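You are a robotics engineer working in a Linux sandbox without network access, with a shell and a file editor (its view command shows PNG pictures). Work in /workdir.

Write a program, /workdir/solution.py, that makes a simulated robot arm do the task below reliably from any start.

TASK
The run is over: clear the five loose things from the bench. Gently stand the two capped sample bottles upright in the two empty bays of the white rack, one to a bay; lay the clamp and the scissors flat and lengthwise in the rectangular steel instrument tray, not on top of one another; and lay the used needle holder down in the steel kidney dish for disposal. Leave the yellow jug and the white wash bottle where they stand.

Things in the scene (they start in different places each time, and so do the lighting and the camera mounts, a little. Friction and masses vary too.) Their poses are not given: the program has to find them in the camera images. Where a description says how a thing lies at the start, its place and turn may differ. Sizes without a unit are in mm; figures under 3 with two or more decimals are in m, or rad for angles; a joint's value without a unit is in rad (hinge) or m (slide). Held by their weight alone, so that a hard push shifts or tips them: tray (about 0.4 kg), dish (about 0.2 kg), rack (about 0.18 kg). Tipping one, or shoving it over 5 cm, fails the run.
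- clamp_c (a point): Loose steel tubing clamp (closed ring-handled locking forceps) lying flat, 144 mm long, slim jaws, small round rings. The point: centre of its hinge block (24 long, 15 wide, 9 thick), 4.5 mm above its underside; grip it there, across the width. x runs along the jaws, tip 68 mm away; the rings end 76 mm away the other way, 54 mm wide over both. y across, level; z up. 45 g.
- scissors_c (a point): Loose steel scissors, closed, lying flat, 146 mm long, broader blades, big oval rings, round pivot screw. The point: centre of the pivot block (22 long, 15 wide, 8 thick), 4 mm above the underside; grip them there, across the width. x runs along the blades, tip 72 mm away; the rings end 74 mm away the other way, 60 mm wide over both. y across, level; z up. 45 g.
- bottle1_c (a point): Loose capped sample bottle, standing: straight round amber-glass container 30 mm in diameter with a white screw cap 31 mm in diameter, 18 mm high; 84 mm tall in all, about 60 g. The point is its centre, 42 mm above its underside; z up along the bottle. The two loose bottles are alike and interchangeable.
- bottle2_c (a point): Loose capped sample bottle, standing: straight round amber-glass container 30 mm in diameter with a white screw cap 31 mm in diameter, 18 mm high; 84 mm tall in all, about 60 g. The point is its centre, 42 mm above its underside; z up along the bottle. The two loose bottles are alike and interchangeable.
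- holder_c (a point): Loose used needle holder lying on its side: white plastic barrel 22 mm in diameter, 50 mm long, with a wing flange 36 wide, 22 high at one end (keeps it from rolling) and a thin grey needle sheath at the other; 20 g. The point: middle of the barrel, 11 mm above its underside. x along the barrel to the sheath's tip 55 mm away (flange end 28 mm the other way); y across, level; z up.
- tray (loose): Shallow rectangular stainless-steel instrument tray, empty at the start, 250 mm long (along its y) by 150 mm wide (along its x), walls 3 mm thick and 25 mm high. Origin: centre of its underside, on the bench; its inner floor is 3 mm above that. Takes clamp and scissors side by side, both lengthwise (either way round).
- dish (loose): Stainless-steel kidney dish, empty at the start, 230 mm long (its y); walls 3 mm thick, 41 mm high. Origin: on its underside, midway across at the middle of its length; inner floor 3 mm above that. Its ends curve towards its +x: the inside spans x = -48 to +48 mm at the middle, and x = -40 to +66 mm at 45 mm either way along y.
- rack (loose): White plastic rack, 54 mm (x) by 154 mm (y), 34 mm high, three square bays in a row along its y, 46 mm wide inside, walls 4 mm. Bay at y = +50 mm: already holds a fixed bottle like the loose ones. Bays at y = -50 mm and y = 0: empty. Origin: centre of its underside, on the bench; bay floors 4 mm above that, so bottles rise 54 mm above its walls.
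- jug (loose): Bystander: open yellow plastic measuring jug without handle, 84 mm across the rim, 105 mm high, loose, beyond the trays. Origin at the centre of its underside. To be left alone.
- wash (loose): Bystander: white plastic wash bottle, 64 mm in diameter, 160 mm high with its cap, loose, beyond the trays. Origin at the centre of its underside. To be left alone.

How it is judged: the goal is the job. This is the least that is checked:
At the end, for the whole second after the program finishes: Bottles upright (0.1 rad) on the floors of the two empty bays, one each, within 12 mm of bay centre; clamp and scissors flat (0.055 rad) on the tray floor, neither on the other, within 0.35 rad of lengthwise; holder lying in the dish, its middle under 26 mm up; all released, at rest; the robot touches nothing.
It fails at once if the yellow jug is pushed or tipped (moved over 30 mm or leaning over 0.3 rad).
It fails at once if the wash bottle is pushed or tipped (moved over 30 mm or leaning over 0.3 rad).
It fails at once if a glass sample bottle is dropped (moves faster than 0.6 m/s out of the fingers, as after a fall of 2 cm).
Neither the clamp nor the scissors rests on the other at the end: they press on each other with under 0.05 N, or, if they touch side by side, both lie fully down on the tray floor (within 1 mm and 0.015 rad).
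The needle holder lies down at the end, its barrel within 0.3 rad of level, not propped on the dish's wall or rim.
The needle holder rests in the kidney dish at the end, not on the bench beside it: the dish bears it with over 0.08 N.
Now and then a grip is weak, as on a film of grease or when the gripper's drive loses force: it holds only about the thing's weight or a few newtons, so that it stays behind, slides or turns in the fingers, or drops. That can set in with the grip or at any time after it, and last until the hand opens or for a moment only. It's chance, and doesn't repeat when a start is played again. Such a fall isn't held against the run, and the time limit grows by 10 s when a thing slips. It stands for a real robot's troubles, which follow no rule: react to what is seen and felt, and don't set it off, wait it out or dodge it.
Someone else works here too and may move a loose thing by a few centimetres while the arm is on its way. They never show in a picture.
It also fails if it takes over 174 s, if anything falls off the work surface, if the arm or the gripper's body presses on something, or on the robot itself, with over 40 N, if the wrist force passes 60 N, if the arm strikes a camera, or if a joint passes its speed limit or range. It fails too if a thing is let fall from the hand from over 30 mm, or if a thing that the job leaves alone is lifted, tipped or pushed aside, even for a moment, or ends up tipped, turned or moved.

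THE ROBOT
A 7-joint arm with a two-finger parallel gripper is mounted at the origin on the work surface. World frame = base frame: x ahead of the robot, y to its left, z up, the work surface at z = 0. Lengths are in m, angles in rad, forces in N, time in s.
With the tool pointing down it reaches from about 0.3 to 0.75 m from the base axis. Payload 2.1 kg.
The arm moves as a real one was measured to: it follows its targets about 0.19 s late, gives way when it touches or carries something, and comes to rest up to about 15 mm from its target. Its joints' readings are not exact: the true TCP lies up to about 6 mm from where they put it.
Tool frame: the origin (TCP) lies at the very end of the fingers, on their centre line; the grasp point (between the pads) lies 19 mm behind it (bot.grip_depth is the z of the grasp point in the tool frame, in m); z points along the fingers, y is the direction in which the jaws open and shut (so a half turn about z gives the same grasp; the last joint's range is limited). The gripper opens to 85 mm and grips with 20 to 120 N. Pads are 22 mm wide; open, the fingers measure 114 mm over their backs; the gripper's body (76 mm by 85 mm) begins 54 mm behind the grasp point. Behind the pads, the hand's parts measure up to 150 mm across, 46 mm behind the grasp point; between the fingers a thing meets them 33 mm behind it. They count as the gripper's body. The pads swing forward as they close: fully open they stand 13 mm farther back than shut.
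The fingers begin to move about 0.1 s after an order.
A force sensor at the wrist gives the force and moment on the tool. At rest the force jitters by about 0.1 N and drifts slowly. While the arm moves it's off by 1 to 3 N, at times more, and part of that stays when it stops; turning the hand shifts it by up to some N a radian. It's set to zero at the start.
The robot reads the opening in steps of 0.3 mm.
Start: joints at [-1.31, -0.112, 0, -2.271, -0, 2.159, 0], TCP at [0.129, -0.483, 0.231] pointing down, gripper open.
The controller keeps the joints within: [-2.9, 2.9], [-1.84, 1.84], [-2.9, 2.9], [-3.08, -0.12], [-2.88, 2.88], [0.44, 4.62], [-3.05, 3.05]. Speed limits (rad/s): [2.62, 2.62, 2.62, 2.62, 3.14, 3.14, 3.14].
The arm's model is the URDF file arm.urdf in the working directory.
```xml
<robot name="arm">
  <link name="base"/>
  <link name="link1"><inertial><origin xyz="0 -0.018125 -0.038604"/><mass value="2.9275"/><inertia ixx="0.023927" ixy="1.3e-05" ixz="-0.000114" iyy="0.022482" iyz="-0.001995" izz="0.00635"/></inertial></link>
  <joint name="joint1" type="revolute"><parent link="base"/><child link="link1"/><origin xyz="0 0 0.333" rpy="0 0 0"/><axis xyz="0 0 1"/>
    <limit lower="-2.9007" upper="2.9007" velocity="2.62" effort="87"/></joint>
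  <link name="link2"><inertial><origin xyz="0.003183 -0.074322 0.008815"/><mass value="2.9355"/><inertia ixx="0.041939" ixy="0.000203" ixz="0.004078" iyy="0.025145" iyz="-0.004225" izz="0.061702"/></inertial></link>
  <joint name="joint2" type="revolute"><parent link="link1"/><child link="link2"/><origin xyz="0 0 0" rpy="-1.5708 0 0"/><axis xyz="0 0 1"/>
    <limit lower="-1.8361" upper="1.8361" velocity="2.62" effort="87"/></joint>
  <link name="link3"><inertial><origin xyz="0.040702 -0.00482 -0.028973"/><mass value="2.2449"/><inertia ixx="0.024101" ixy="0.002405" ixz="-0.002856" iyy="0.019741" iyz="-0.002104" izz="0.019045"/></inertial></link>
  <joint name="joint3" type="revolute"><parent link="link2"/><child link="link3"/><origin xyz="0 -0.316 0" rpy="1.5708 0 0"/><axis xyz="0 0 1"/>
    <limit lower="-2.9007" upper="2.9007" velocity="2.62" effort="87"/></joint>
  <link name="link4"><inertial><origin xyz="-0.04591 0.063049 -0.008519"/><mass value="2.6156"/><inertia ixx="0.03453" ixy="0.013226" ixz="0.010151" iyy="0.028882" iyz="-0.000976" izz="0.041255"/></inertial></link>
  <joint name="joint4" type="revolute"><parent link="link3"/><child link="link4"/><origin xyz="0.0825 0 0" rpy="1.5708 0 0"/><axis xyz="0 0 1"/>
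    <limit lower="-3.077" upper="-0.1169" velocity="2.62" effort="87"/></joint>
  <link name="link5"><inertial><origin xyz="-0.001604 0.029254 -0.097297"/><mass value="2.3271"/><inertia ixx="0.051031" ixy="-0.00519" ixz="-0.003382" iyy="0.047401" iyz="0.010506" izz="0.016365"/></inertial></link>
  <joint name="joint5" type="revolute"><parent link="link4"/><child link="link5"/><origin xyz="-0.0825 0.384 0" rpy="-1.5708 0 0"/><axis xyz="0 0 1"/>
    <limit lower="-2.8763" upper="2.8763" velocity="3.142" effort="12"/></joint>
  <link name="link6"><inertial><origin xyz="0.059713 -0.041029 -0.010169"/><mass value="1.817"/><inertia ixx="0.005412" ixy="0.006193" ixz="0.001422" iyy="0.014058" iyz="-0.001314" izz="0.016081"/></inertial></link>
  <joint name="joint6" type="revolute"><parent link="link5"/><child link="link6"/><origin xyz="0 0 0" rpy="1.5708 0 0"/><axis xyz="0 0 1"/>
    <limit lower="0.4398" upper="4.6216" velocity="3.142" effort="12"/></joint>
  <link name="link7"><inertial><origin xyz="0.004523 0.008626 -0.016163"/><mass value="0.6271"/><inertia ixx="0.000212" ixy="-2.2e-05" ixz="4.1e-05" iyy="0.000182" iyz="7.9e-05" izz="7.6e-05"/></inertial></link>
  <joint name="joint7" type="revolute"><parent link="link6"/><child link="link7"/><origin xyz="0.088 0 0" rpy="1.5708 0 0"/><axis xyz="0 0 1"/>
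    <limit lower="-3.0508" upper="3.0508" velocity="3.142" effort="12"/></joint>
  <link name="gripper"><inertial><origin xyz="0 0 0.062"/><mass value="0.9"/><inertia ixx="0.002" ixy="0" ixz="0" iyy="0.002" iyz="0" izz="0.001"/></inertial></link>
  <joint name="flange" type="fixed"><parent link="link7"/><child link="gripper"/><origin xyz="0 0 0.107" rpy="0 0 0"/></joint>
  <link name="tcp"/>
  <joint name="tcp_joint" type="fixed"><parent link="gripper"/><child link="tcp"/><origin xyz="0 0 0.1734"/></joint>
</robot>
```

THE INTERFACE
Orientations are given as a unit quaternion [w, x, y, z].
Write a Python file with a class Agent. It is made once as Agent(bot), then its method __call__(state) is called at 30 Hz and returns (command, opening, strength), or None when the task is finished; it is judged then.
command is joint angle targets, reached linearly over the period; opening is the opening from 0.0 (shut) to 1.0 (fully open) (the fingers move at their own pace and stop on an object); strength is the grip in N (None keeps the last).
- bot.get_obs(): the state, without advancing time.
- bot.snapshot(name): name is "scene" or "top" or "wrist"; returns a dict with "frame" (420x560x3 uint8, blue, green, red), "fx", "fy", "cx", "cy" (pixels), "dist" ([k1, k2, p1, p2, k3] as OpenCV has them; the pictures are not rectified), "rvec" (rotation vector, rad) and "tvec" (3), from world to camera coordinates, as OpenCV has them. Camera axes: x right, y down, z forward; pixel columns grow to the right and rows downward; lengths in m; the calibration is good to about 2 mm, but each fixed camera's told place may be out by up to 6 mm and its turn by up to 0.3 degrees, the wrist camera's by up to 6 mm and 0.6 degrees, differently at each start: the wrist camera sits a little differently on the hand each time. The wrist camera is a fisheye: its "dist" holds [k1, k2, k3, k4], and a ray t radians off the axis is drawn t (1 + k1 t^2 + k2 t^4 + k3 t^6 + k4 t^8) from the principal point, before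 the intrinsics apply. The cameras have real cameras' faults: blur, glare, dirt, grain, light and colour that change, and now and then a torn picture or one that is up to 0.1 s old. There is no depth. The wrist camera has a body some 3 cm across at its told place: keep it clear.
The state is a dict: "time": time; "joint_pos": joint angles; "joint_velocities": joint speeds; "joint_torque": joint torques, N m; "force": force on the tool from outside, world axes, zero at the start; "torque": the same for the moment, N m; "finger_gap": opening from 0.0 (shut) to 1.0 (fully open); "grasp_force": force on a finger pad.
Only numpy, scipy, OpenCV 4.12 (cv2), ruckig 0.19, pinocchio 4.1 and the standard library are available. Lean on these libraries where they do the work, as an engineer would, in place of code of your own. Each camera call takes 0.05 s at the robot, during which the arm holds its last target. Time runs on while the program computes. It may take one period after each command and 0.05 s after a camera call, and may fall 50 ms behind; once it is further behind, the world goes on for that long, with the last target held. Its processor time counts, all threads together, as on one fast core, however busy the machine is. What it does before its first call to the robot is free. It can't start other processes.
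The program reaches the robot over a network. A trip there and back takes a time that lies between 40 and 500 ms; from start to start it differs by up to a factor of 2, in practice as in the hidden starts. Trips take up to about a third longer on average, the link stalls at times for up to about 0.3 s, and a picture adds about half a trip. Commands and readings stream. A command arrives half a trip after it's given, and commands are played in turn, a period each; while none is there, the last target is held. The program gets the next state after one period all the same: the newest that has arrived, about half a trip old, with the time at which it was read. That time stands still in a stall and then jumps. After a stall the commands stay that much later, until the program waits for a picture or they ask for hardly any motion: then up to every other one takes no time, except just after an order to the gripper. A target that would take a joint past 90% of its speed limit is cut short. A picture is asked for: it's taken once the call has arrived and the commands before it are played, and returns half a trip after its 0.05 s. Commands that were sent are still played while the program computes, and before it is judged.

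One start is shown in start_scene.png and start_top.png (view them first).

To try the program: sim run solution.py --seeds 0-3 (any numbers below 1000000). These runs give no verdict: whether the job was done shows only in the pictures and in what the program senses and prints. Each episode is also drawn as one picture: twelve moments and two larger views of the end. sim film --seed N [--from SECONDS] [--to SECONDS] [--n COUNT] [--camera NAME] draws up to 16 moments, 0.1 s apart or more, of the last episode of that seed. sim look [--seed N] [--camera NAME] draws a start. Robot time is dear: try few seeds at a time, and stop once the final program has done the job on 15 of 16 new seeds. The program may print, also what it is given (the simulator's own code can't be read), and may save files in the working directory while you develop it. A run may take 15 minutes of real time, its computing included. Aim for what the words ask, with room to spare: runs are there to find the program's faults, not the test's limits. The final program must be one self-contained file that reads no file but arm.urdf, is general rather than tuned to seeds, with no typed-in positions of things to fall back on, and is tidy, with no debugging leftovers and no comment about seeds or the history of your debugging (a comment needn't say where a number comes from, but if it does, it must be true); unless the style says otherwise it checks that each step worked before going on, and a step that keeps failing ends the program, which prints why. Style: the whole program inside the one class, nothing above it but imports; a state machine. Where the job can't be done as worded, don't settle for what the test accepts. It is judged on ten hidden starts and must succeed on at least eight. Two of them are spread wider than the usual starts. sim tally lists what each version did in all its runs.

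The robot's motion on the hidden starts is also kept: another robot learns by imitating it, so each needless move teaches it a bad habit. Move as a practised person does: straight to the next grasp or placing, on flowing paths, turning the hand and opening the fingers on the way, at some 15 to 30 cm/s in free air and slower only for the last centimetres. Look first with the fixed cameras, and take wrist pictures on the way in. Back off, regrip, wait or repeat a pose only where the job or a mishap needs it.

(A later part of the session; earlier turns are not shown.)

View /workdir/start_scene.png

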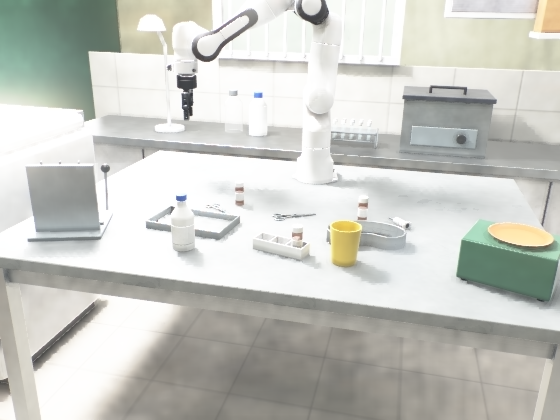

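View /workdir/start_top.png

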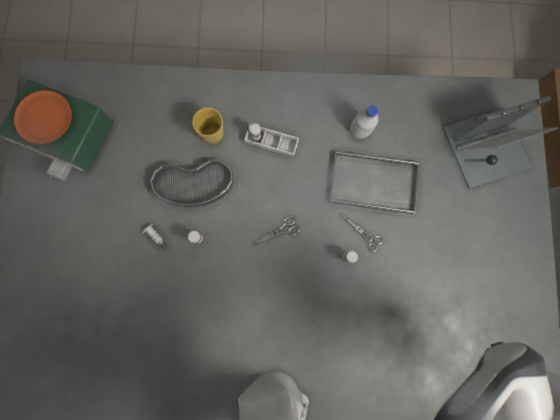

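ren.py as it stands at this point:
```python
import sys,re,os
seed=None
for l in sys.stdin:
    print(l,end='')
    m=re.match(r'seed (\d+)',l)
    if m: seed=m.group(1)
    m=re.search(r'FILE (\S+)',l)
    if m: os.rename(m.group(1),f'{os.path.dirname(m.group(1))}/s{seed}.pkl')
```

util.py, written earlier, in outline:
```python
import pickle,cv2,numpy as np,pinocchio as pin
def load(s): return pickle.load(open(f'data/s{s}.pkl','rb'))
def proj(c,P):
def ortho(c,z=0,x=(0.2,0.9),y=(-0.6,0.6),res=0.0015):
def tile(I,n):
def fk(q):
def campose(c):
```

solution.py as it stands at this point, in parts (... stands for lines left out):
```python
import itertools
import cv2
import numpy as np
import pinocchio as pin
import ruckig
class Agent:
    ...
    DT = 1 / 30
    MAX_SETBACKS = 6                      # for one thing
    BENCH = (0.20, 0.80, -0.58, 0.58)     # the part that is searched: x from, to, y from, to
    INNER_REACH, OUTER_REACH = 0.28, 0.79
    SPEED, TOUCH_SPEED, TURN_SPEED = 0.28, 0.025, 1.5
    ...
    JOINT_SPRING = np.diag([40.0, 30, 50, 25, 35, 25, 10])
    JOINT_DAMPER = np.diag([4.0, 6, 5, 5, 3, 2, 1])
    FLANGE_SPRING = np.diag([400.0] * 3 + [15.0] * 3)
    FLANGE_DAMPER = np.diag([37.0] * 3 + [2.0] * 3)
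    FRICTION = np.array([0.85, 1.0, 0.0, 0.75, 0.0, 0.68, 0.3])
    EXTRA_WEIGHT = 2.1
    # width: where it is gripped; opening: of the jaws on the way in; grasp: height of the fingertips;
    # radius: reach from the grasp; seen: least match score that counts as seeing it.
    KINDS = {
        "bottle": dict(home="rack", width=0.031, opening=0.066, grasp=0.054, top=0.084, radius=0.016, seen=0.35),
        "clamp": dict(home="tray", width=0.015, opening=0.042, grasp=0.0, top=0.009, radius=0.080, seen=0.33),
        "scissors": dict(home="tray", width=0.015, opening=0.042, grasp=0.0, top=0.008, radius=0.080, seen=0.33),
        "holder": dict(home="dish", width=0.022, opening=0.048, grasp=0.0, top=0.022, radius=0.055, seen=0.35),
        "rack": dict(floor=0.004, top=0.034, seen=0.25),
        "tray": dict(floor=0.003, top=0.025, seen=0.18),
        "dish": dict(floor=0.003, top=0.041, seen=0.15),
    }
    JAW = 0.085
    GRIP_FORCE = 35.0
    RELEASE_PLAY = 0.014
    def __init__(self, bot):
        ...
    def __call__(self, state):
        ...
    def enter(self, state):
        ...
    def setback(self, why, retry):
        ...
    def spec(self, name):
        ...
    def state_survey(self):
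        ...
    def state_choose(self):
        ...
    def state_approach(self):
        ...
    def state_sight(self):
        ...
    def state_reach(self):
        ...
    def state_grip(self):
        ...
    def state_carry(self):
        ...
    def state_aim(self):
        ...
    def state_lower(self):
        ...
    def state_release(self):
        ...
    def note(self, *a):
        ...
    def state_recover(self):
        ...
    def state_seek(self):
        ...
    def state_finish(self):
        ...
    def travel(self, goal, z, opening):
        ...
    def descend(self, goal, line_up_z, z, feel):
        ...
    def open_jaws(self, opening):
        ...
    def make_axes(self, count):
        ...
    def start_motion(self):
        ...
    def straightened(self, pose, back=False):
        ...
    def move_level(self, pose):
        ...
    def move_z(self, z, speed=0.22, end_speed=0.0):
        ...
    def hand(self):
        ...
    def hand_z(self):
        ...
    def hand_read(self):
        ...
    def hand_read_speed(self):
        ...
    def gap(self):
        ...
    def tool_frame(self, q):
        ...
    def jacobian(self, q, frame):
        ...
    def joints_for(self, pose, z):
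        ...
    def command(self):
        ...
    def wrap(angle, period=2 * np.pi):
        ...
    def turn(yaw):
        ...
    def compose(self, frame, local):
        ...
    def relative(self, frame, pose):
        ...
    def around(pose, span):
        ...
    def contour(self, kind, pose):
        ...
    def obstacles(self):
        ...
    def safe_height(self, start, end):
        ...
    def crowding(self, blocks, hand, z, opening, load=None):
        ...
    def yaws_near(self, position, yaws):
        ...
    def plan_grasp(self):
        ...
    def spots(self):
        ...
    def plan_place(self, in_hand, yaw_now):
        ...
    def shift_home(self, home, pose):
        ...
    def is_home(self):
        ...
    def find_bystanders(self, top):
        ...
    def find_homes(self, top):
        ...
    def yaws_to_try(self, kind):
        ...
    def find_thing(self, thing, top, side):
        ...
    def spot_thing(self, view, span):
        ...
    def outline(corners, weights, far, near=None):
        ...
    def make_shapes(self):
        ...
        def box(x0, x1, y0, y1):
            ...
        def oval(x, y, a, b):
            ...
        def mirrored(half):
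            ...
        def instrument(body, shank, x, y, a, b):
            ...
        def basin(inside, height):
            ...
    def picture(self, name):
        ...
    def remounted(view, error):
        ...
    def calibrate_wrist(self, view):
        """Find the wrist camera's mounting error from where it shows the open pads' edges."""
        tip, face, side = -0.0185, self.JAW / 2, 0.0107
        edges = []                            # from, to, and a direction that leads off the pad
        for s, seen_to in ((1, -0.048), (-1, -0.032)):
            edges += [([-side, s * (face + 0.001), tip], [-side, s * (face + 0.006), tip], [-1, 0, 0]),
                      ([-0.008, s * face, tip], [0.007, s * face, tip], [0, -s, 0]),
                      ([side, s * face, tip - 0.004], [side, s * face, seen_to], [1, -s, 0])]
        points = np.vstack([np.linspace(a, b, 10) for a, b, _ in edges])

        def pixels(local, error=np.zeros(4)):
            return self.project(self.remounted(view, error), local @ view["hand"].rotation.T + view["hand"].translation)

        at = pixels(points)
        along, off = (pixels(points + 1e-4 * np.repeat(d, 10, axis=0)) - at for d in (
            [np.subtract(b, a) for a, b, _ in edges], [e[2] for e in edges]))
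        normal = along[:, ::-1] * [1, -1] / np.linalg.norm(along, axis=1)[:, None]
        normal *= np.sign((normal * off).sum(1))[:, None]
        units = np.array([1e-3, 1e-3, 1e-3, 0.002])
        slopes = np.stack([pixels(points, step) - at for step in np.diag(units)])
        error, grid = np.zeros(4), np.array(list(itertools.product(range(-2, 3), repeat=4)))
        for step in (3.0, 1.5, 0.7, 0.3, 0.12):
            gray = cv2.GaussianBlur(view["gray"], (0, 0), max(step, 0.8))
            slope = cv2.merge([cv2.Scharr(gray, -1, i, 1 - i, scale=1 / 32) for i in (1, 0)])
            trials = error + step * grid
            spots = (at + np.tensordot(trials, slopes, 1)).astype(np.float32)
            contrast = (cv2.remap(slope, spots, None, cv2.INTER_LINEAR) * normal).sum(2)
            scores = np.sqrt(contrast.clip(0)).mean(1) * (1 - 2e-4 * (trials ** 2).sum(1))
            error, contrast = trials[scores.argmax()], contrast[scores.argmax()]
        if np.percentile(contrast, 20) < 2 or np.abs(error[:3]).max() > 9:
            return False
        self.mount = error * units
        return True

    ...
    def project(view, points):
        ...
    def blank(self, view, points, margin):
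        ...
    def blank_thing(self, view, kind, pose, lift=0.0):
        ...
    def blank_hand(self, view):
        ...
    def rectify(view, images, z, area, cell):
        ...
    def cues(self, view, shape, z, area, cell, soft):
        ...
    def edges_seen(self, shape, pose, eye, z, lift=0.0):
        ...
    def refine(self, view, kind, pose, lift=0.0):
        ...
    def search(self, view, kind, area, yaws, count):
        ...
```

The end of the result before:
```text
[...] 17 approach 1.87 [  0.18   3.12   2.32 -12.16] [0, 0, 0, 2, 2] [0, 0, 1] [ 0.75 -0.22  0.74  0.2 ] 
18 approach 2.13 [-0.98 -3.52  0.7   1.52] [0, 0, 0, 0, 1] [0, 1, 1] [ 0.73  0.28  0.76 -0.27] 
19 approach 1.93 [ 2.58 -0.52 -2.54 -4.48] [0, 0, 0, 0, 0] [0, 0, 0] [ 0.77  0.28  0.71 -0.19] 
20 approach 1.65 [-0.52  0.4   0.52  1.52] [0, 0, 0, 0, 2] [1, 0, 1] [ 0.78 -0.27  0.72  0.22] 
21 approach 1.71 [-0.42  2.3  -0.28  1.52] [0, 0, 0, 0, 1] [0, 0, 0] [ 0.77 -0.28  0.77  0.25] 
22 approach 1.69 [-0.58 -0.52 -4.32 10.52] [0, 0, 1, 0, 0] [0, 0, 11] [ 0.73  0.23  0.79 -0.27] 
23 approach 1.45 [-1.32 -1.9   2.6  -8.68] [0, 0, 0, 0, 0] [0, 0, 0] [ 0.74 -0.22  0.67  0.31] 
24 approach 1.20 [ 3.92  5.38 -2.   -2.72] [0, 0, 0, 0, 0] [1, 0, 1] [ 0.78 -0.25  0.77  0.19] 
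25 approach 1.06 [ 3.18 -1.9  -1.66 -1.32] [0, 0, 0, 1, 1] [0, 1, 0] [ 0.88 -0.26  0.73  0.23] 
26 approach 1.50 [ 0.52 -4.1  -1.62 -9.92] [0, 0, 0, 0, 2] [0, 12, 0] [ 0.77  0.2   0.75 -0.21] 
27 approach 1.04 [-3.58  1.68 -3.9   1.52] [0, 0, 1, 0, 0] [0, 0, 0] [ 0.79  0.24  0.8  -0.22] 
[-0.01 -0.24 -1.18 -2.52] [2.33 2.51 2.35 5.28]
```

```bash
cd /workdir; mkdir -p runs; sed -i 's/tip, face, side = -0.0185, self.JAW \/ 2, 0.0107/tip, face, side = -0.0185, 0.0422, 0.0107/; s/top=0.034, seen=0.25/top=0.034, seen=0.2/' solution.py
cat > devtail.py <<'E'


import pickle, time, os, traceback
_Base = Agent
class Agent(_Base):
    def __init__(s, bot):
        s.L=[]; s.P=[]; s.EV=[]; s.depth=0
        super().__init__(bot)
    def enter(s, state):
        if s.obs is not None:
            s.EV.append((len(s.L),s.obs['time'],state,s.thing and s.thing['kind']))
        super().enter(state)
    def picture(s, name):
        v=super().picture(name)
        d={k:v[k] for k in ('frame','rot','eye','K','dist')}; d['clear']=v['clear'].astype(np.uint8)
        if 'hand' in v: d['hand']=v['hand'].homogeneous.copy()
        d.update(name=name,state=s.state,k=len(s.L),t=s.obs['time'],fits=[],obs=s.obs,kind=s.thing and s.thing['kind'],in_hand=s.in_hand.copy(),bench=s.bench_z,prior=None if s.thing is None else s.thing['pose'].copy(),homes=dict(s.homes),grasp_z=s.grasp_z)
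        v['dev']=d; s.P.append(d); return v
    def refine(s,view,kind,pose,*a,**k):
        r=super().refine(view,kind,pose,*a,**k)
        if 'dev' in view: view['dev']['fits'].append((kind,r[0].copy(),float(r[1]),a[0] if a else k.get('lift',0.)))
        return r
    def __call__(s, st):
        try: r=super().__call__(st)
        except Exception: print(traceback.format_exc()); r=None
        if r is None:
            try:
                s.state='end'; s.picture('top'); s.picture('wrist')
            except Exception: pass
            f=f'runs/t{time.time():.3f}_{os.getpid()}.pkl'
            pickle.dump(dict(L=s.L,P=s.P,EV=s.EV,mount=s.mount,things=s.things,homes=s.homes),open(f,'wb')); print('FILE',f)
        else: s.L.append((s.obs,r[0].copy(),s.q.copy(),np.r_[s.hand(),s.hand_z()],r[1],s.state))
        return r
E
cat > dev.sh <<'E'
cat solution.py devtail.py > dev.py; sim run dev.py --seeds $1 | python ren.py | grep -v FILE
E
cat > show.py <<'E'
from util import *
import sys
from solution import Agent
np.set_printoptions(precision=1,suppress=True,linewidth=200)
A=Agent(None)
def draw(p,crop=True):
    f=p['frame'].copy(); f[p['clear']==0]=f[p['clear']==0]*[1,.8,1]+[20,0,20]; f=cv2.resize(f,None,fx=2,fy=2,interpolation=cv2.INTER_CUBIC)
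    best={}
    for k,q,s,l in p['fits']:
        g='i' if k in('clamp','scissors') else k
        if g not in best or s>best[g][2]: best[g]=(k,q,s,l)
    for k,q,s,l in best.values():
        sp,e,w=A.edges_seen(A.shapes[k][1],q,p['eye'],0,l)
        for u in A.project(p,np.c_[sp,np.zeros(len(sp))][w>0]): cv2.circle(f,(int(u[0]*2+1),int(u[1]*2+1)),0,(0,0,255),-1)
    f=f[130:690,280:730].copy() if p['name']=='wrist' else cv2.resize(f[100:660,100:1000],(450,280)); 
    if f.shape[0]<560: f=np.vstack([f,f*0])
    cv2.putText(f,f"{p['t']:.1f} {p['state']} "+' '.join(f'{k[:4]} {s:.2f}' for k,q,s,l in best.values()),(3,16),0,.55,(0,0,255),2)
    return f
if __name__=='__main__':
  r=pickle.load(open(f'runs/s{sys.argv[1]}.pkl','rb')); log=r['L']
  cv2.imwrite('m.png',tile([draw(p) for p in r['P'] if p['state']!='survey'][int(sys.argv[2]) if len(sys.argv)>2 else 0:][:16],4))
  t=np.array([l[0]['time'] for l in log]); Q=np.array([l[0]['joint_pos'] for l in log]); P=np.array([l[3] for l in log])
  X=np.array([fk(q)[:3,3] for q in Q]); F=np.array([l[0]['force'] for l in log]); k=np.arange(len(t))/30
  d=min(range(4,16),key=lambda d:np.median(abs(X[d:]-P[:-d][:,[0,1,3]]).sum(1)))
  V=np.array([np.linalg.norm(pin.computeFrameJacobian(model,data,l[0]['joint_pos'],model.getFrameId('tcp'),pin.LOCAL_WORLD_ALIGNED)[:3]@l[0]['joint_velocities']) for l in log])
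  cv2.imwrite('m1.png',plot([('z',t,np.c_[X[:,2],P[:,3]]),('speed',t,V),(f'err mm d={d}',t[d:],np.clip(1e3*(X[d:]-P[:-d][:,[0,1,3]]),-10,10)),('F',t,F),('gap, gf',t,np.c_[[l[0]['finger_gap']*85 for l in log],[l[0]['grasp_force'] for l in log]])],W=1900,H=260))
  print('mount',r['mount']*1e3)
  for i,tt,s,kind in r['EV']:
    i=min(i,len(log)-1); T=fk(Q[i]); print(f'{tt:5.1f} {s:9s}{kind}',1e3*(X[i]-P[i][[0,1,3]])[:2],f'z {X[i,2]*1e3:.1f} ref {P[i,3]*1e3:.1f} tilt',T[:2,2]*1e3,F[i],f"gap {log[i][0]['finger_gap']*85:.1f} {log[i][0]['grasp_force']:.0f}")
E
bash dev.sh 1; python show.py 1
```

View /workdir/m.png

View /workdir/m1.png

```text
seed 1: ran (40.83 s, 0.34 s of it while the program computed)
  peaks (forces smoothed over 0.04 s; joint_speed as a share of its limit): {'wrist_N': 17.95, 'joint_speed': 0.46}
  printed:
    19.4 s, bottle: it met something 29 mm above the floor
    21.7 s, bottle: it met something 28 mm above the floor
    24.9 s, bottle: it met something 29 mm above the floor
    28.2 s, bottle: it met something 28 mm above the floor
    31.5 s, bottle: it met something 29 mm above the floor
    34.7 s, bottle: it met something 29 mm above the floor
    38.0 s, bottle: it met something 29 mm above the floor
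    Giving up: the bottle keeps failing.
seed 1 drawn, picture: /workdir/pics/film_34_1.png
1 run
mount [ 3.4 -1.6 -0.8 -3.7]
  0.9 choose   None [-0. -0.] z 230.1 ref 230.1 tilt [-0.6  2.4] [ 0.1 -0.1 -0.1] gap 85.1 0
  0.9 approach bottle [-0. -0.] z 230.1 ref 230.1 tilt [-0.6  2.4] [ 0.1 -0.1 -0.1] gap 85.1 0
  3.1 sight    bottle [3.5 1.7] z 117.6 ref 119.0 tilt [-2.5  1.5] [-0.3  0.1  0.1] gap 66.0 0
  3.5 reach    bottle [3.5 1.7] z 117.6 ref 119.0 tilt [-2.5  1.5] [-0.3  0.1  0.1] gap 66.0 0
  4.6 grip     bottle [-0.6 -1.6] z 77.8 ref 54.0 tilt [-4.   2.5] [-0.1 -0.4  0.7] gap 66.0 0
  5.2 carry    bottle [-1.4 -1.1] z 49.5 ref 54.0 tilt [-4.9  3.1] [-0.3 -0.2  0.5] gap 29.6 35
  7.3 aim      bottle [2.2 1.9] z 150.9 ref 154.0 tilt [-4.5 -0.4] [-0.2  0.1 -0.9] gap 29.6 35
  7.6 lower    bottle [2.2 1.9] z 150.9 ref 154.0 tilt [-4.5 -0.4] [-0.2  0.1 -0.9] gap 29.6 35
  9.4 release  bottle [-2.2 -1.6] z 54.9 ref 49.0 tilt [-8.1 -0.6] [-1.   0.3  3.5] gap 29.6 35
 10.0 choose   bottle [-1.1 -0.9] z 53.3 ref 51.8 tilt [-4.4 -0.2] [-0.4 -0.1 -0.1] gap 44.9 0
 10.0 approach bottle [-1.1 -0.9] z 53.3 ref 51.8 tilt [-4.4 -0.2] [-0.4 -0.1 -0.1] gap 44.9 0
 12.7 sight    bottle [-1.1  1.4] z 118.3 ref 119.0 tilt [-3.2 -3.6] [-0.1 -0.   0.1] gap 66.0 0
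 13.1 reach    bottle [-1.1  1.4] z 118.3 ref 119.0 tilt [-3.2 -3.6] [-0.1 -0.   0.1] gap 66.0 0
 14.2 grip     bottle [ 0.9 -3.2] z 79.0 ref 54.0 tilt [-5.3 -5.8] [-0.3 -0.3  1.2] gap 66.0 0
 14.9 carry    bottle [ 0.1 -1.8] z 49.8 ref 54.0 tilt [-4.9 -4.4] [ 0.  -0.1  0.3] gap 29.6 35
 17.7 aim      bottle [-0.8 -3.1] z 151.1 ref 154.0 tilt [-6.7  1.2] [-0.1 -0.3 -0.6] gap 30.1 18
 18.1 lower    bottle [-0.8 -3.1] z 151.1 ref 154.0 tilt [-6.7  1.2] [-0.1 -0.3 -0.6] gap 30.1 18
 19.4 carry    bottle [0.3 1.1] z 82.9 ref 60.6 tilt [-5.6  0.8] [-3.2  3.5 21. ] gap 29.8 34
 20.4 aim      bottle [0.6 1. ] z 169.7 ref 167.0 tilt [-2.4 -0.5] [-0.  -0.2 -0.3] gap 29.6 35
 20.7 lower    bottle [0.6 1. ] z 169.7 ref 167.0 tilt [-2.4 -0.5] [-0.  -0.2 -0.3] gap 29.6 35
 21.7 carry    bottle [-1.7  1. ] z 82.3 ref 60.8 tilt [-8.1  0.3] [-9.2  9.  51.7] gap 29.6 39
 23.2 aim      bottle [0.5 0.1] z 149.8 ref 154.0 tilt [-5.1  0. ] [-0.2  0.1 -0.4] gap 29.6 35
 23.6 lower    bottle [0.5 0.1] z 149.8 ref 154.0 tilt [-5.1  0. ] [-0.2  0.1 -0.4] gap 29.6 35
 24.9 carry    bottle [-1.2 -1.5] z 82.5 ref 60.6 tilt [-4.7  0.3] [-6.5  4.  30.7] gap 29.6 37
 26.5 aim      bottle [-1.5 -0.6] z 151.8 ref 154.0 tilt [-6.3  1.1] [-0.3 -0.2 -0.5] gap 29.6 35
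 26.8 lower    bottle [-1.5 -0.6] z 151.8 ref 154.0 tilt [-6.3  1.1] [-0.3 -0.2 -0.5] gap 29.6 35
 28.2 carry    bottle [0.5 0.9] z 82.3 ref 60.6 tilt [-4.6  0.6] [-5.   6.  29.9] gap 29.6 37
 29.8 aim      bottle [-1.8 -1.7] z 151.6 ref 154.0 tilt [-6.7  0.6] [-0.2  0.1 -0.8] gap 29.6 35
 30.2 lower    bottle [-1.8 -1.7] z 151.6 ref 154.0 tilt [-6.7  0.6] [-0.2  0.1 -0.8] gap 29.6 35
 31.5 carry    bottle [0.5 0.6] z 82.4 ref 60.6 tilt [-4.8 -0.2] [-5.8  6.1 32.8] gap 29.6 38
 33.0 aim      bottle [0.4 0. ] z 149.9 ref 154.0 tilt [-5.2 -0.7] [-0.2 -0.1 -0.6] gap 29.6 35
 33.4 lower    bottle [0.4 0. ] z 149.9 ref 154.0 tilt [-5.2 -0.7] [-0.2 -0.1 -0.6] gap 29.6 35
 34.7 carry    bottle [-0.7 -1.4] z 82.7 ref 60.6 tilt [-2.8 -0.5] [ 0.8 -0.1  8.2] gap 29.6 35
 36.3 aim      bottle [-1.5 -0.8] z 151.6 ref 154.0 tilt [-6.5  0.7] [-0.3 -0.  -0.3] gap 29.6 35
 36.7 lower    bottle [-1.5 -0.8] z 151.6 ref 154.0 tilt [-6.5  0.7] [-0.3 -0.  -0.3] gap 29.6 35
 38.0 finish   bottle [0.3 0.8] z 82.9 ref 61.0 tilt [-5.4  0.1] [-4.1  3.4 22.1] gap 29.6 37
 38.8 done     bottle [1.7 1. ] z 115.2 ref 144.0 tilt [-2.8 -0.7] [-0.1  0.1 -0.5] gap 29.6 35
```

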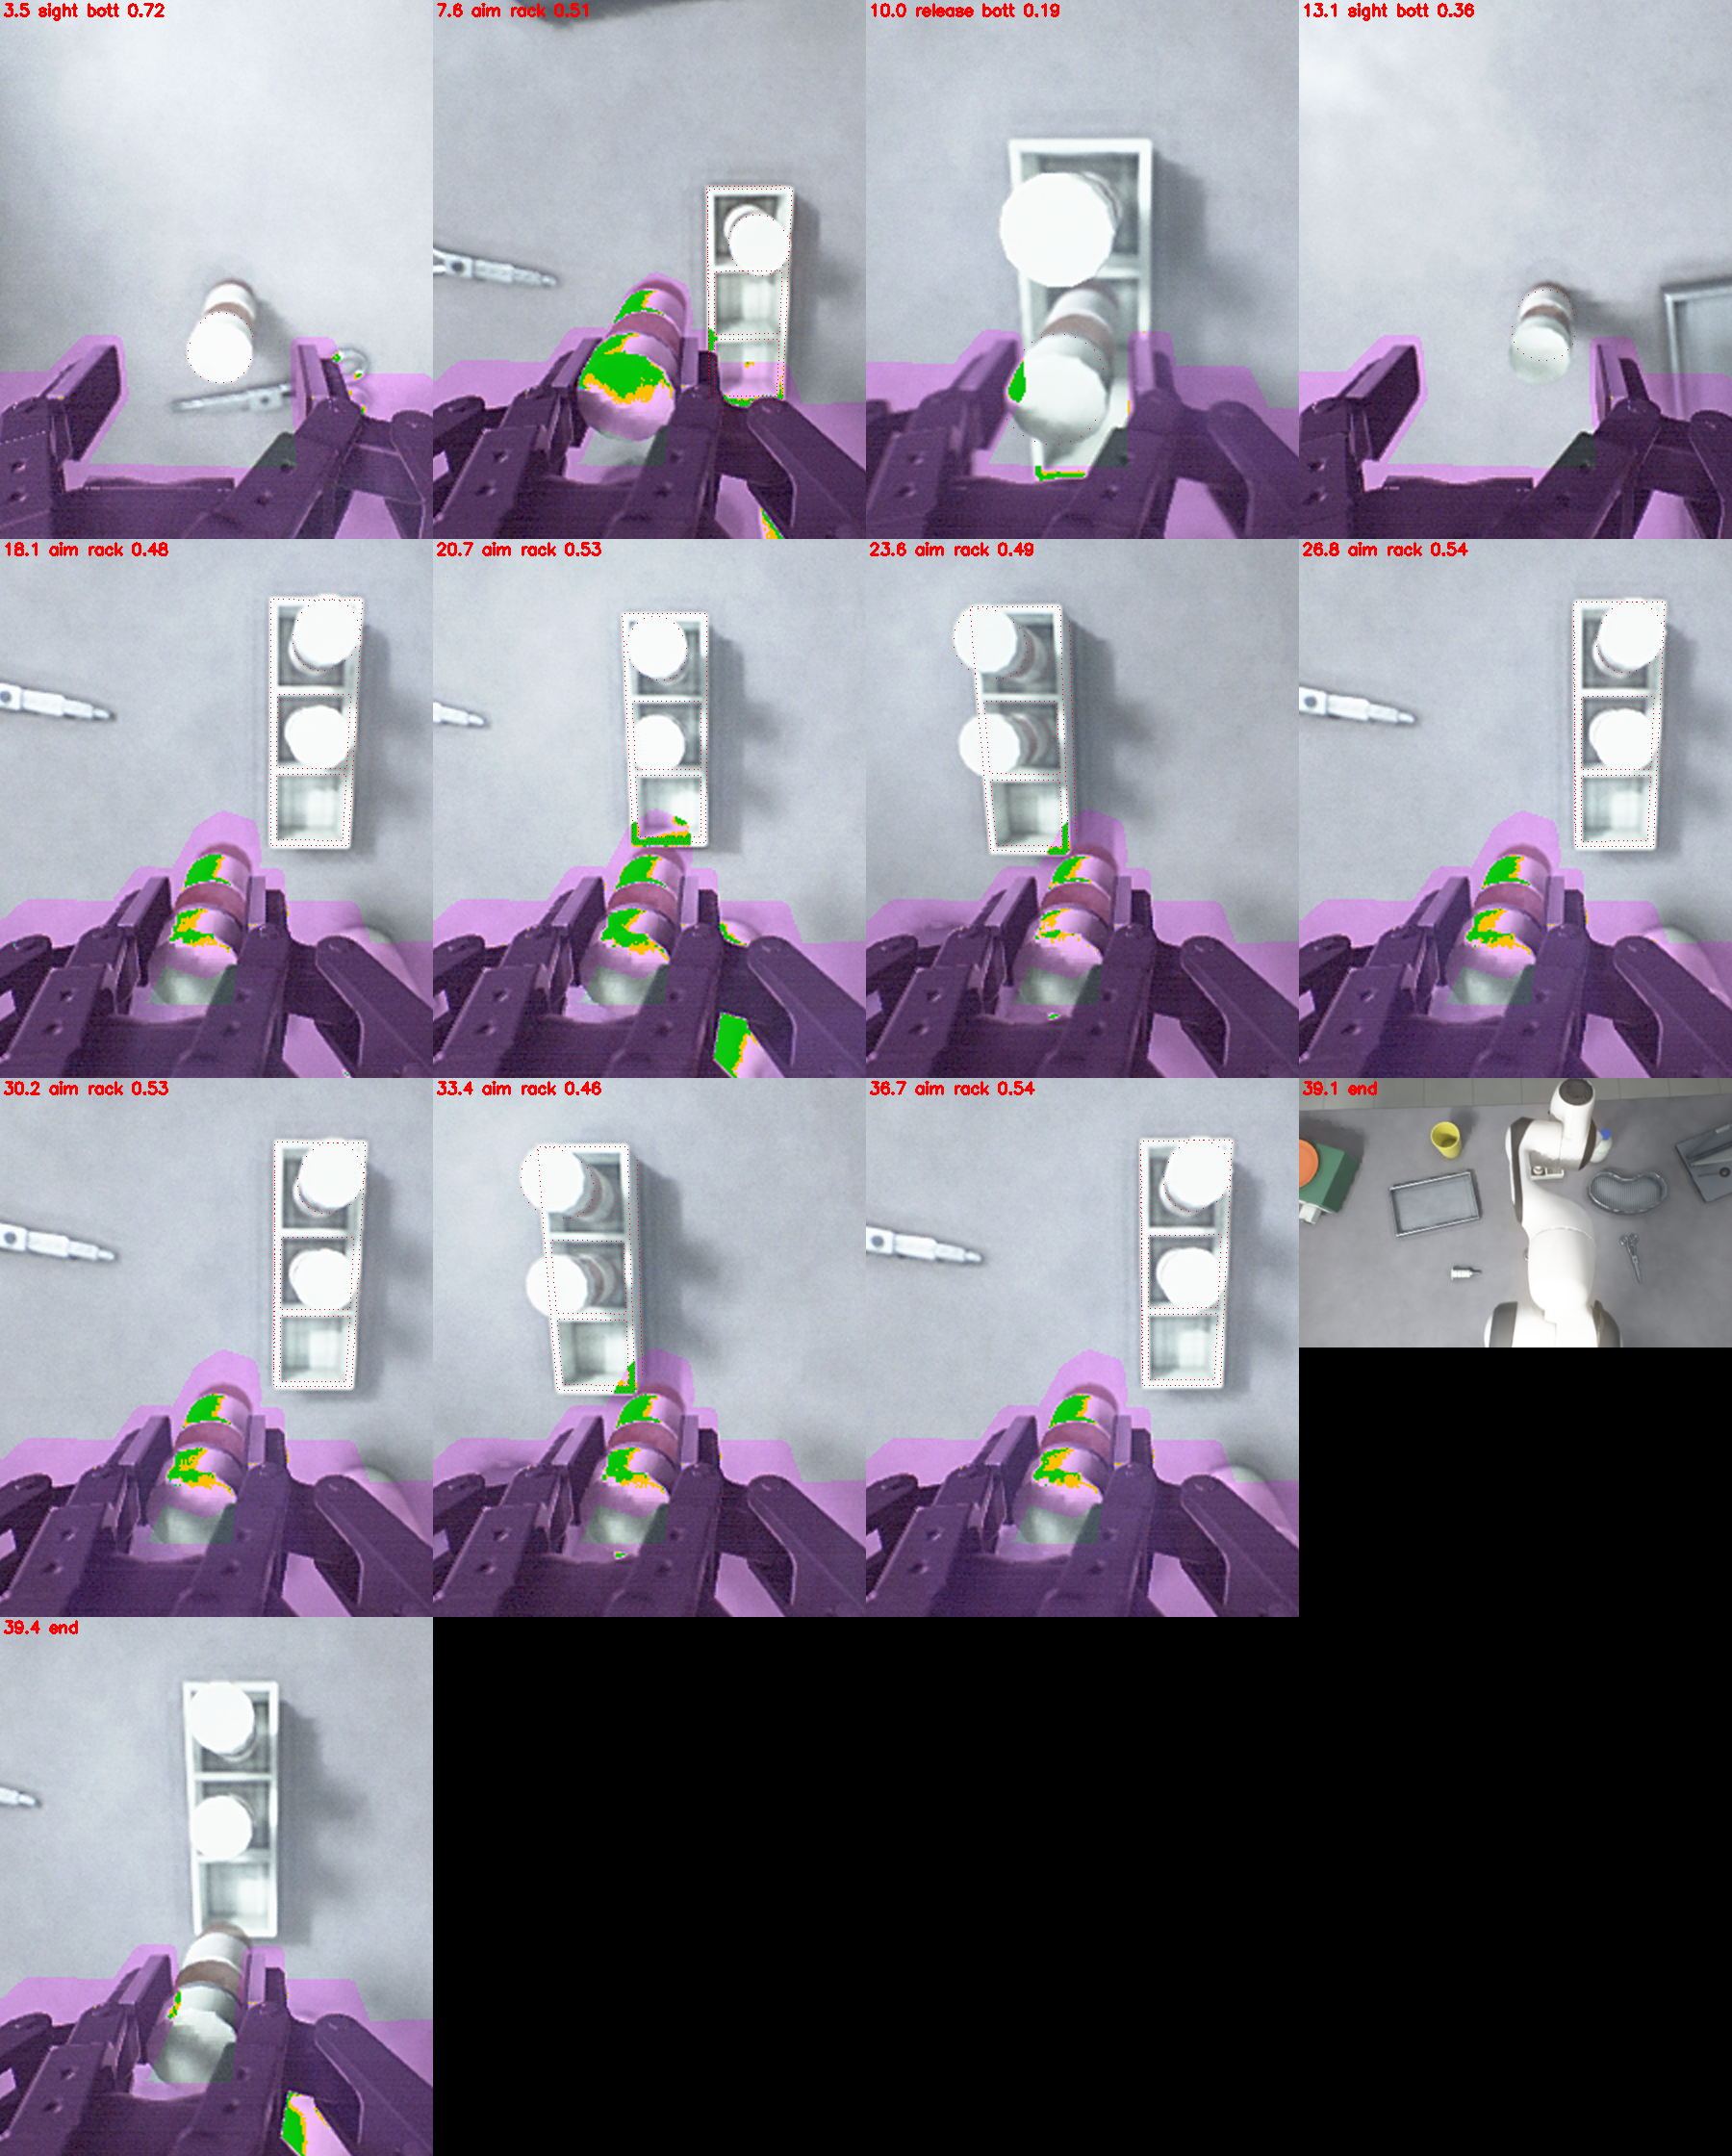

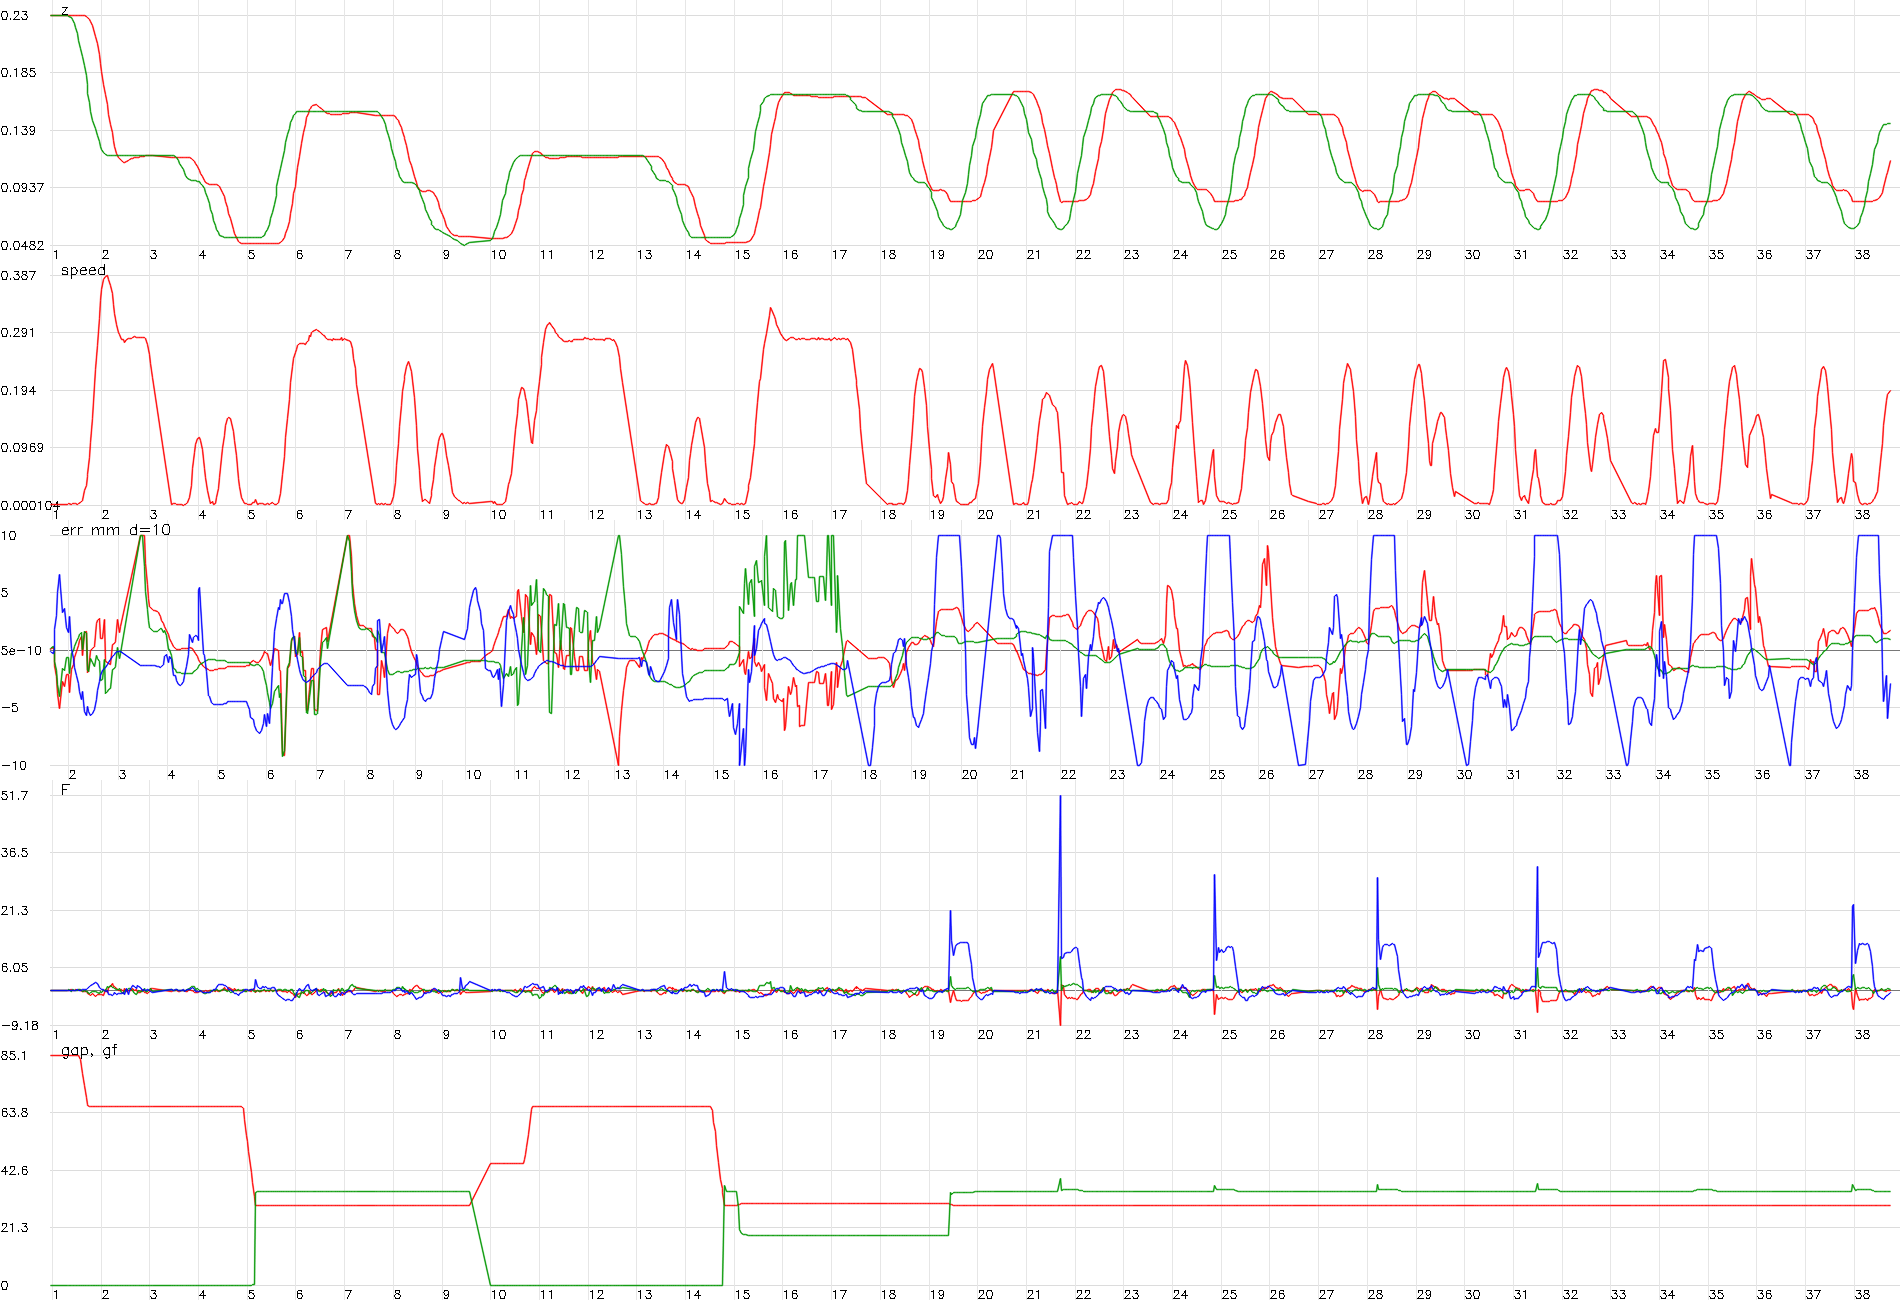

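```bash
cd /workdir; python - <<'E'
from show import *
r=pickle.load(open('runs/s1.pkl','rb'))
def prof(p,xy,lift):
    n=p['eye'][:2]-xy; n/=np.linalg.norm(n); z=np.arange(-10,90,2)
    uv=A.project(p,np.c_[np.tile(xy+n*.015,(len(z),1)),z/1e3+lift]).astype(np.float32)
    c=cv2.remap(p['frame'],uv[None],None,1)[0]; print(' '.join(f'{a}:{b[0]}' for a,b in zip(z,c)))
P=[p for p in r['P'] if p['state']!='survey']
xy=max(P[0]['fits'],key=lambda f:f[2])[1][:2]; prof(P[0],xy,0)
prof(r['P'][0],xy,0)
p=P[1]; prof(p,(p['hand']@[p['in_hand'][0],0,0,1])[:2],p['hand'][2,3]-p['grasp_z'])
f=np.hstack([cv2.resize(q['frame'][170:320,190:320],None,fx=4,fy=4,interpolation=cv2.INTER_CUBIC) for q in P[1:5]]); cv2.imwrite('m.png',f)
E
```

View /workdir/m.png

```text
-10:224 -8:224 -6:220 -4:214 -2:207 0:192 2:178 4:165 6:153 8:145 10:140 12:148 14:178 16:210 18:232 20:248 22:250 24:251 26:249 28:248 30:247 32:247 34:247 36:248 38:249 40:250 42:251 44:247 46:236 48:203 50:177 52:156 54:153 56:153 58:153 60:153 62:164 64:195 66:230 68:246 70:249 72:247 74:246 76:244 78:245 80:249 82:251 84:251 86:251 88:251
-10:150 -8:117 -6:100 -4:100 -2:99 0:97 2:100 4:105 6:130 8:162 10:175 12:174 14:169 16:169 18:174 20:168 22:170 24:171 26:171 28:173 30:174 32:183 34:207 36:209 38:171 40:146 42:139 44:134 46:128 48:121 50:114 52:114 54:117 56:127 58:135 60:157 62:174 64:168 66:167 68:167 70:169 72:175 74:217 76:251 78:251 80:250 82:250 84:251 86:251 88:251
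-10:203 -8:203 -6:198 -4:186 -2:165 0:144 2:123 4:113 6:107 8:105 10:108 12:122 14:158 16:189 18:206 20:207 22:203 24:198 26:194 28:191 30:192 32:191 34:189 36:187 38:191 40:225 42:246 44:162 46:114 48:120 50:117 52:117 54:123 56:123 58:122 60:122 62:120 64:134 66:191 68:190 70:187 72:183 74:180 76:178 78:168 80:230 82:249 84:246 86:246 88:245
```

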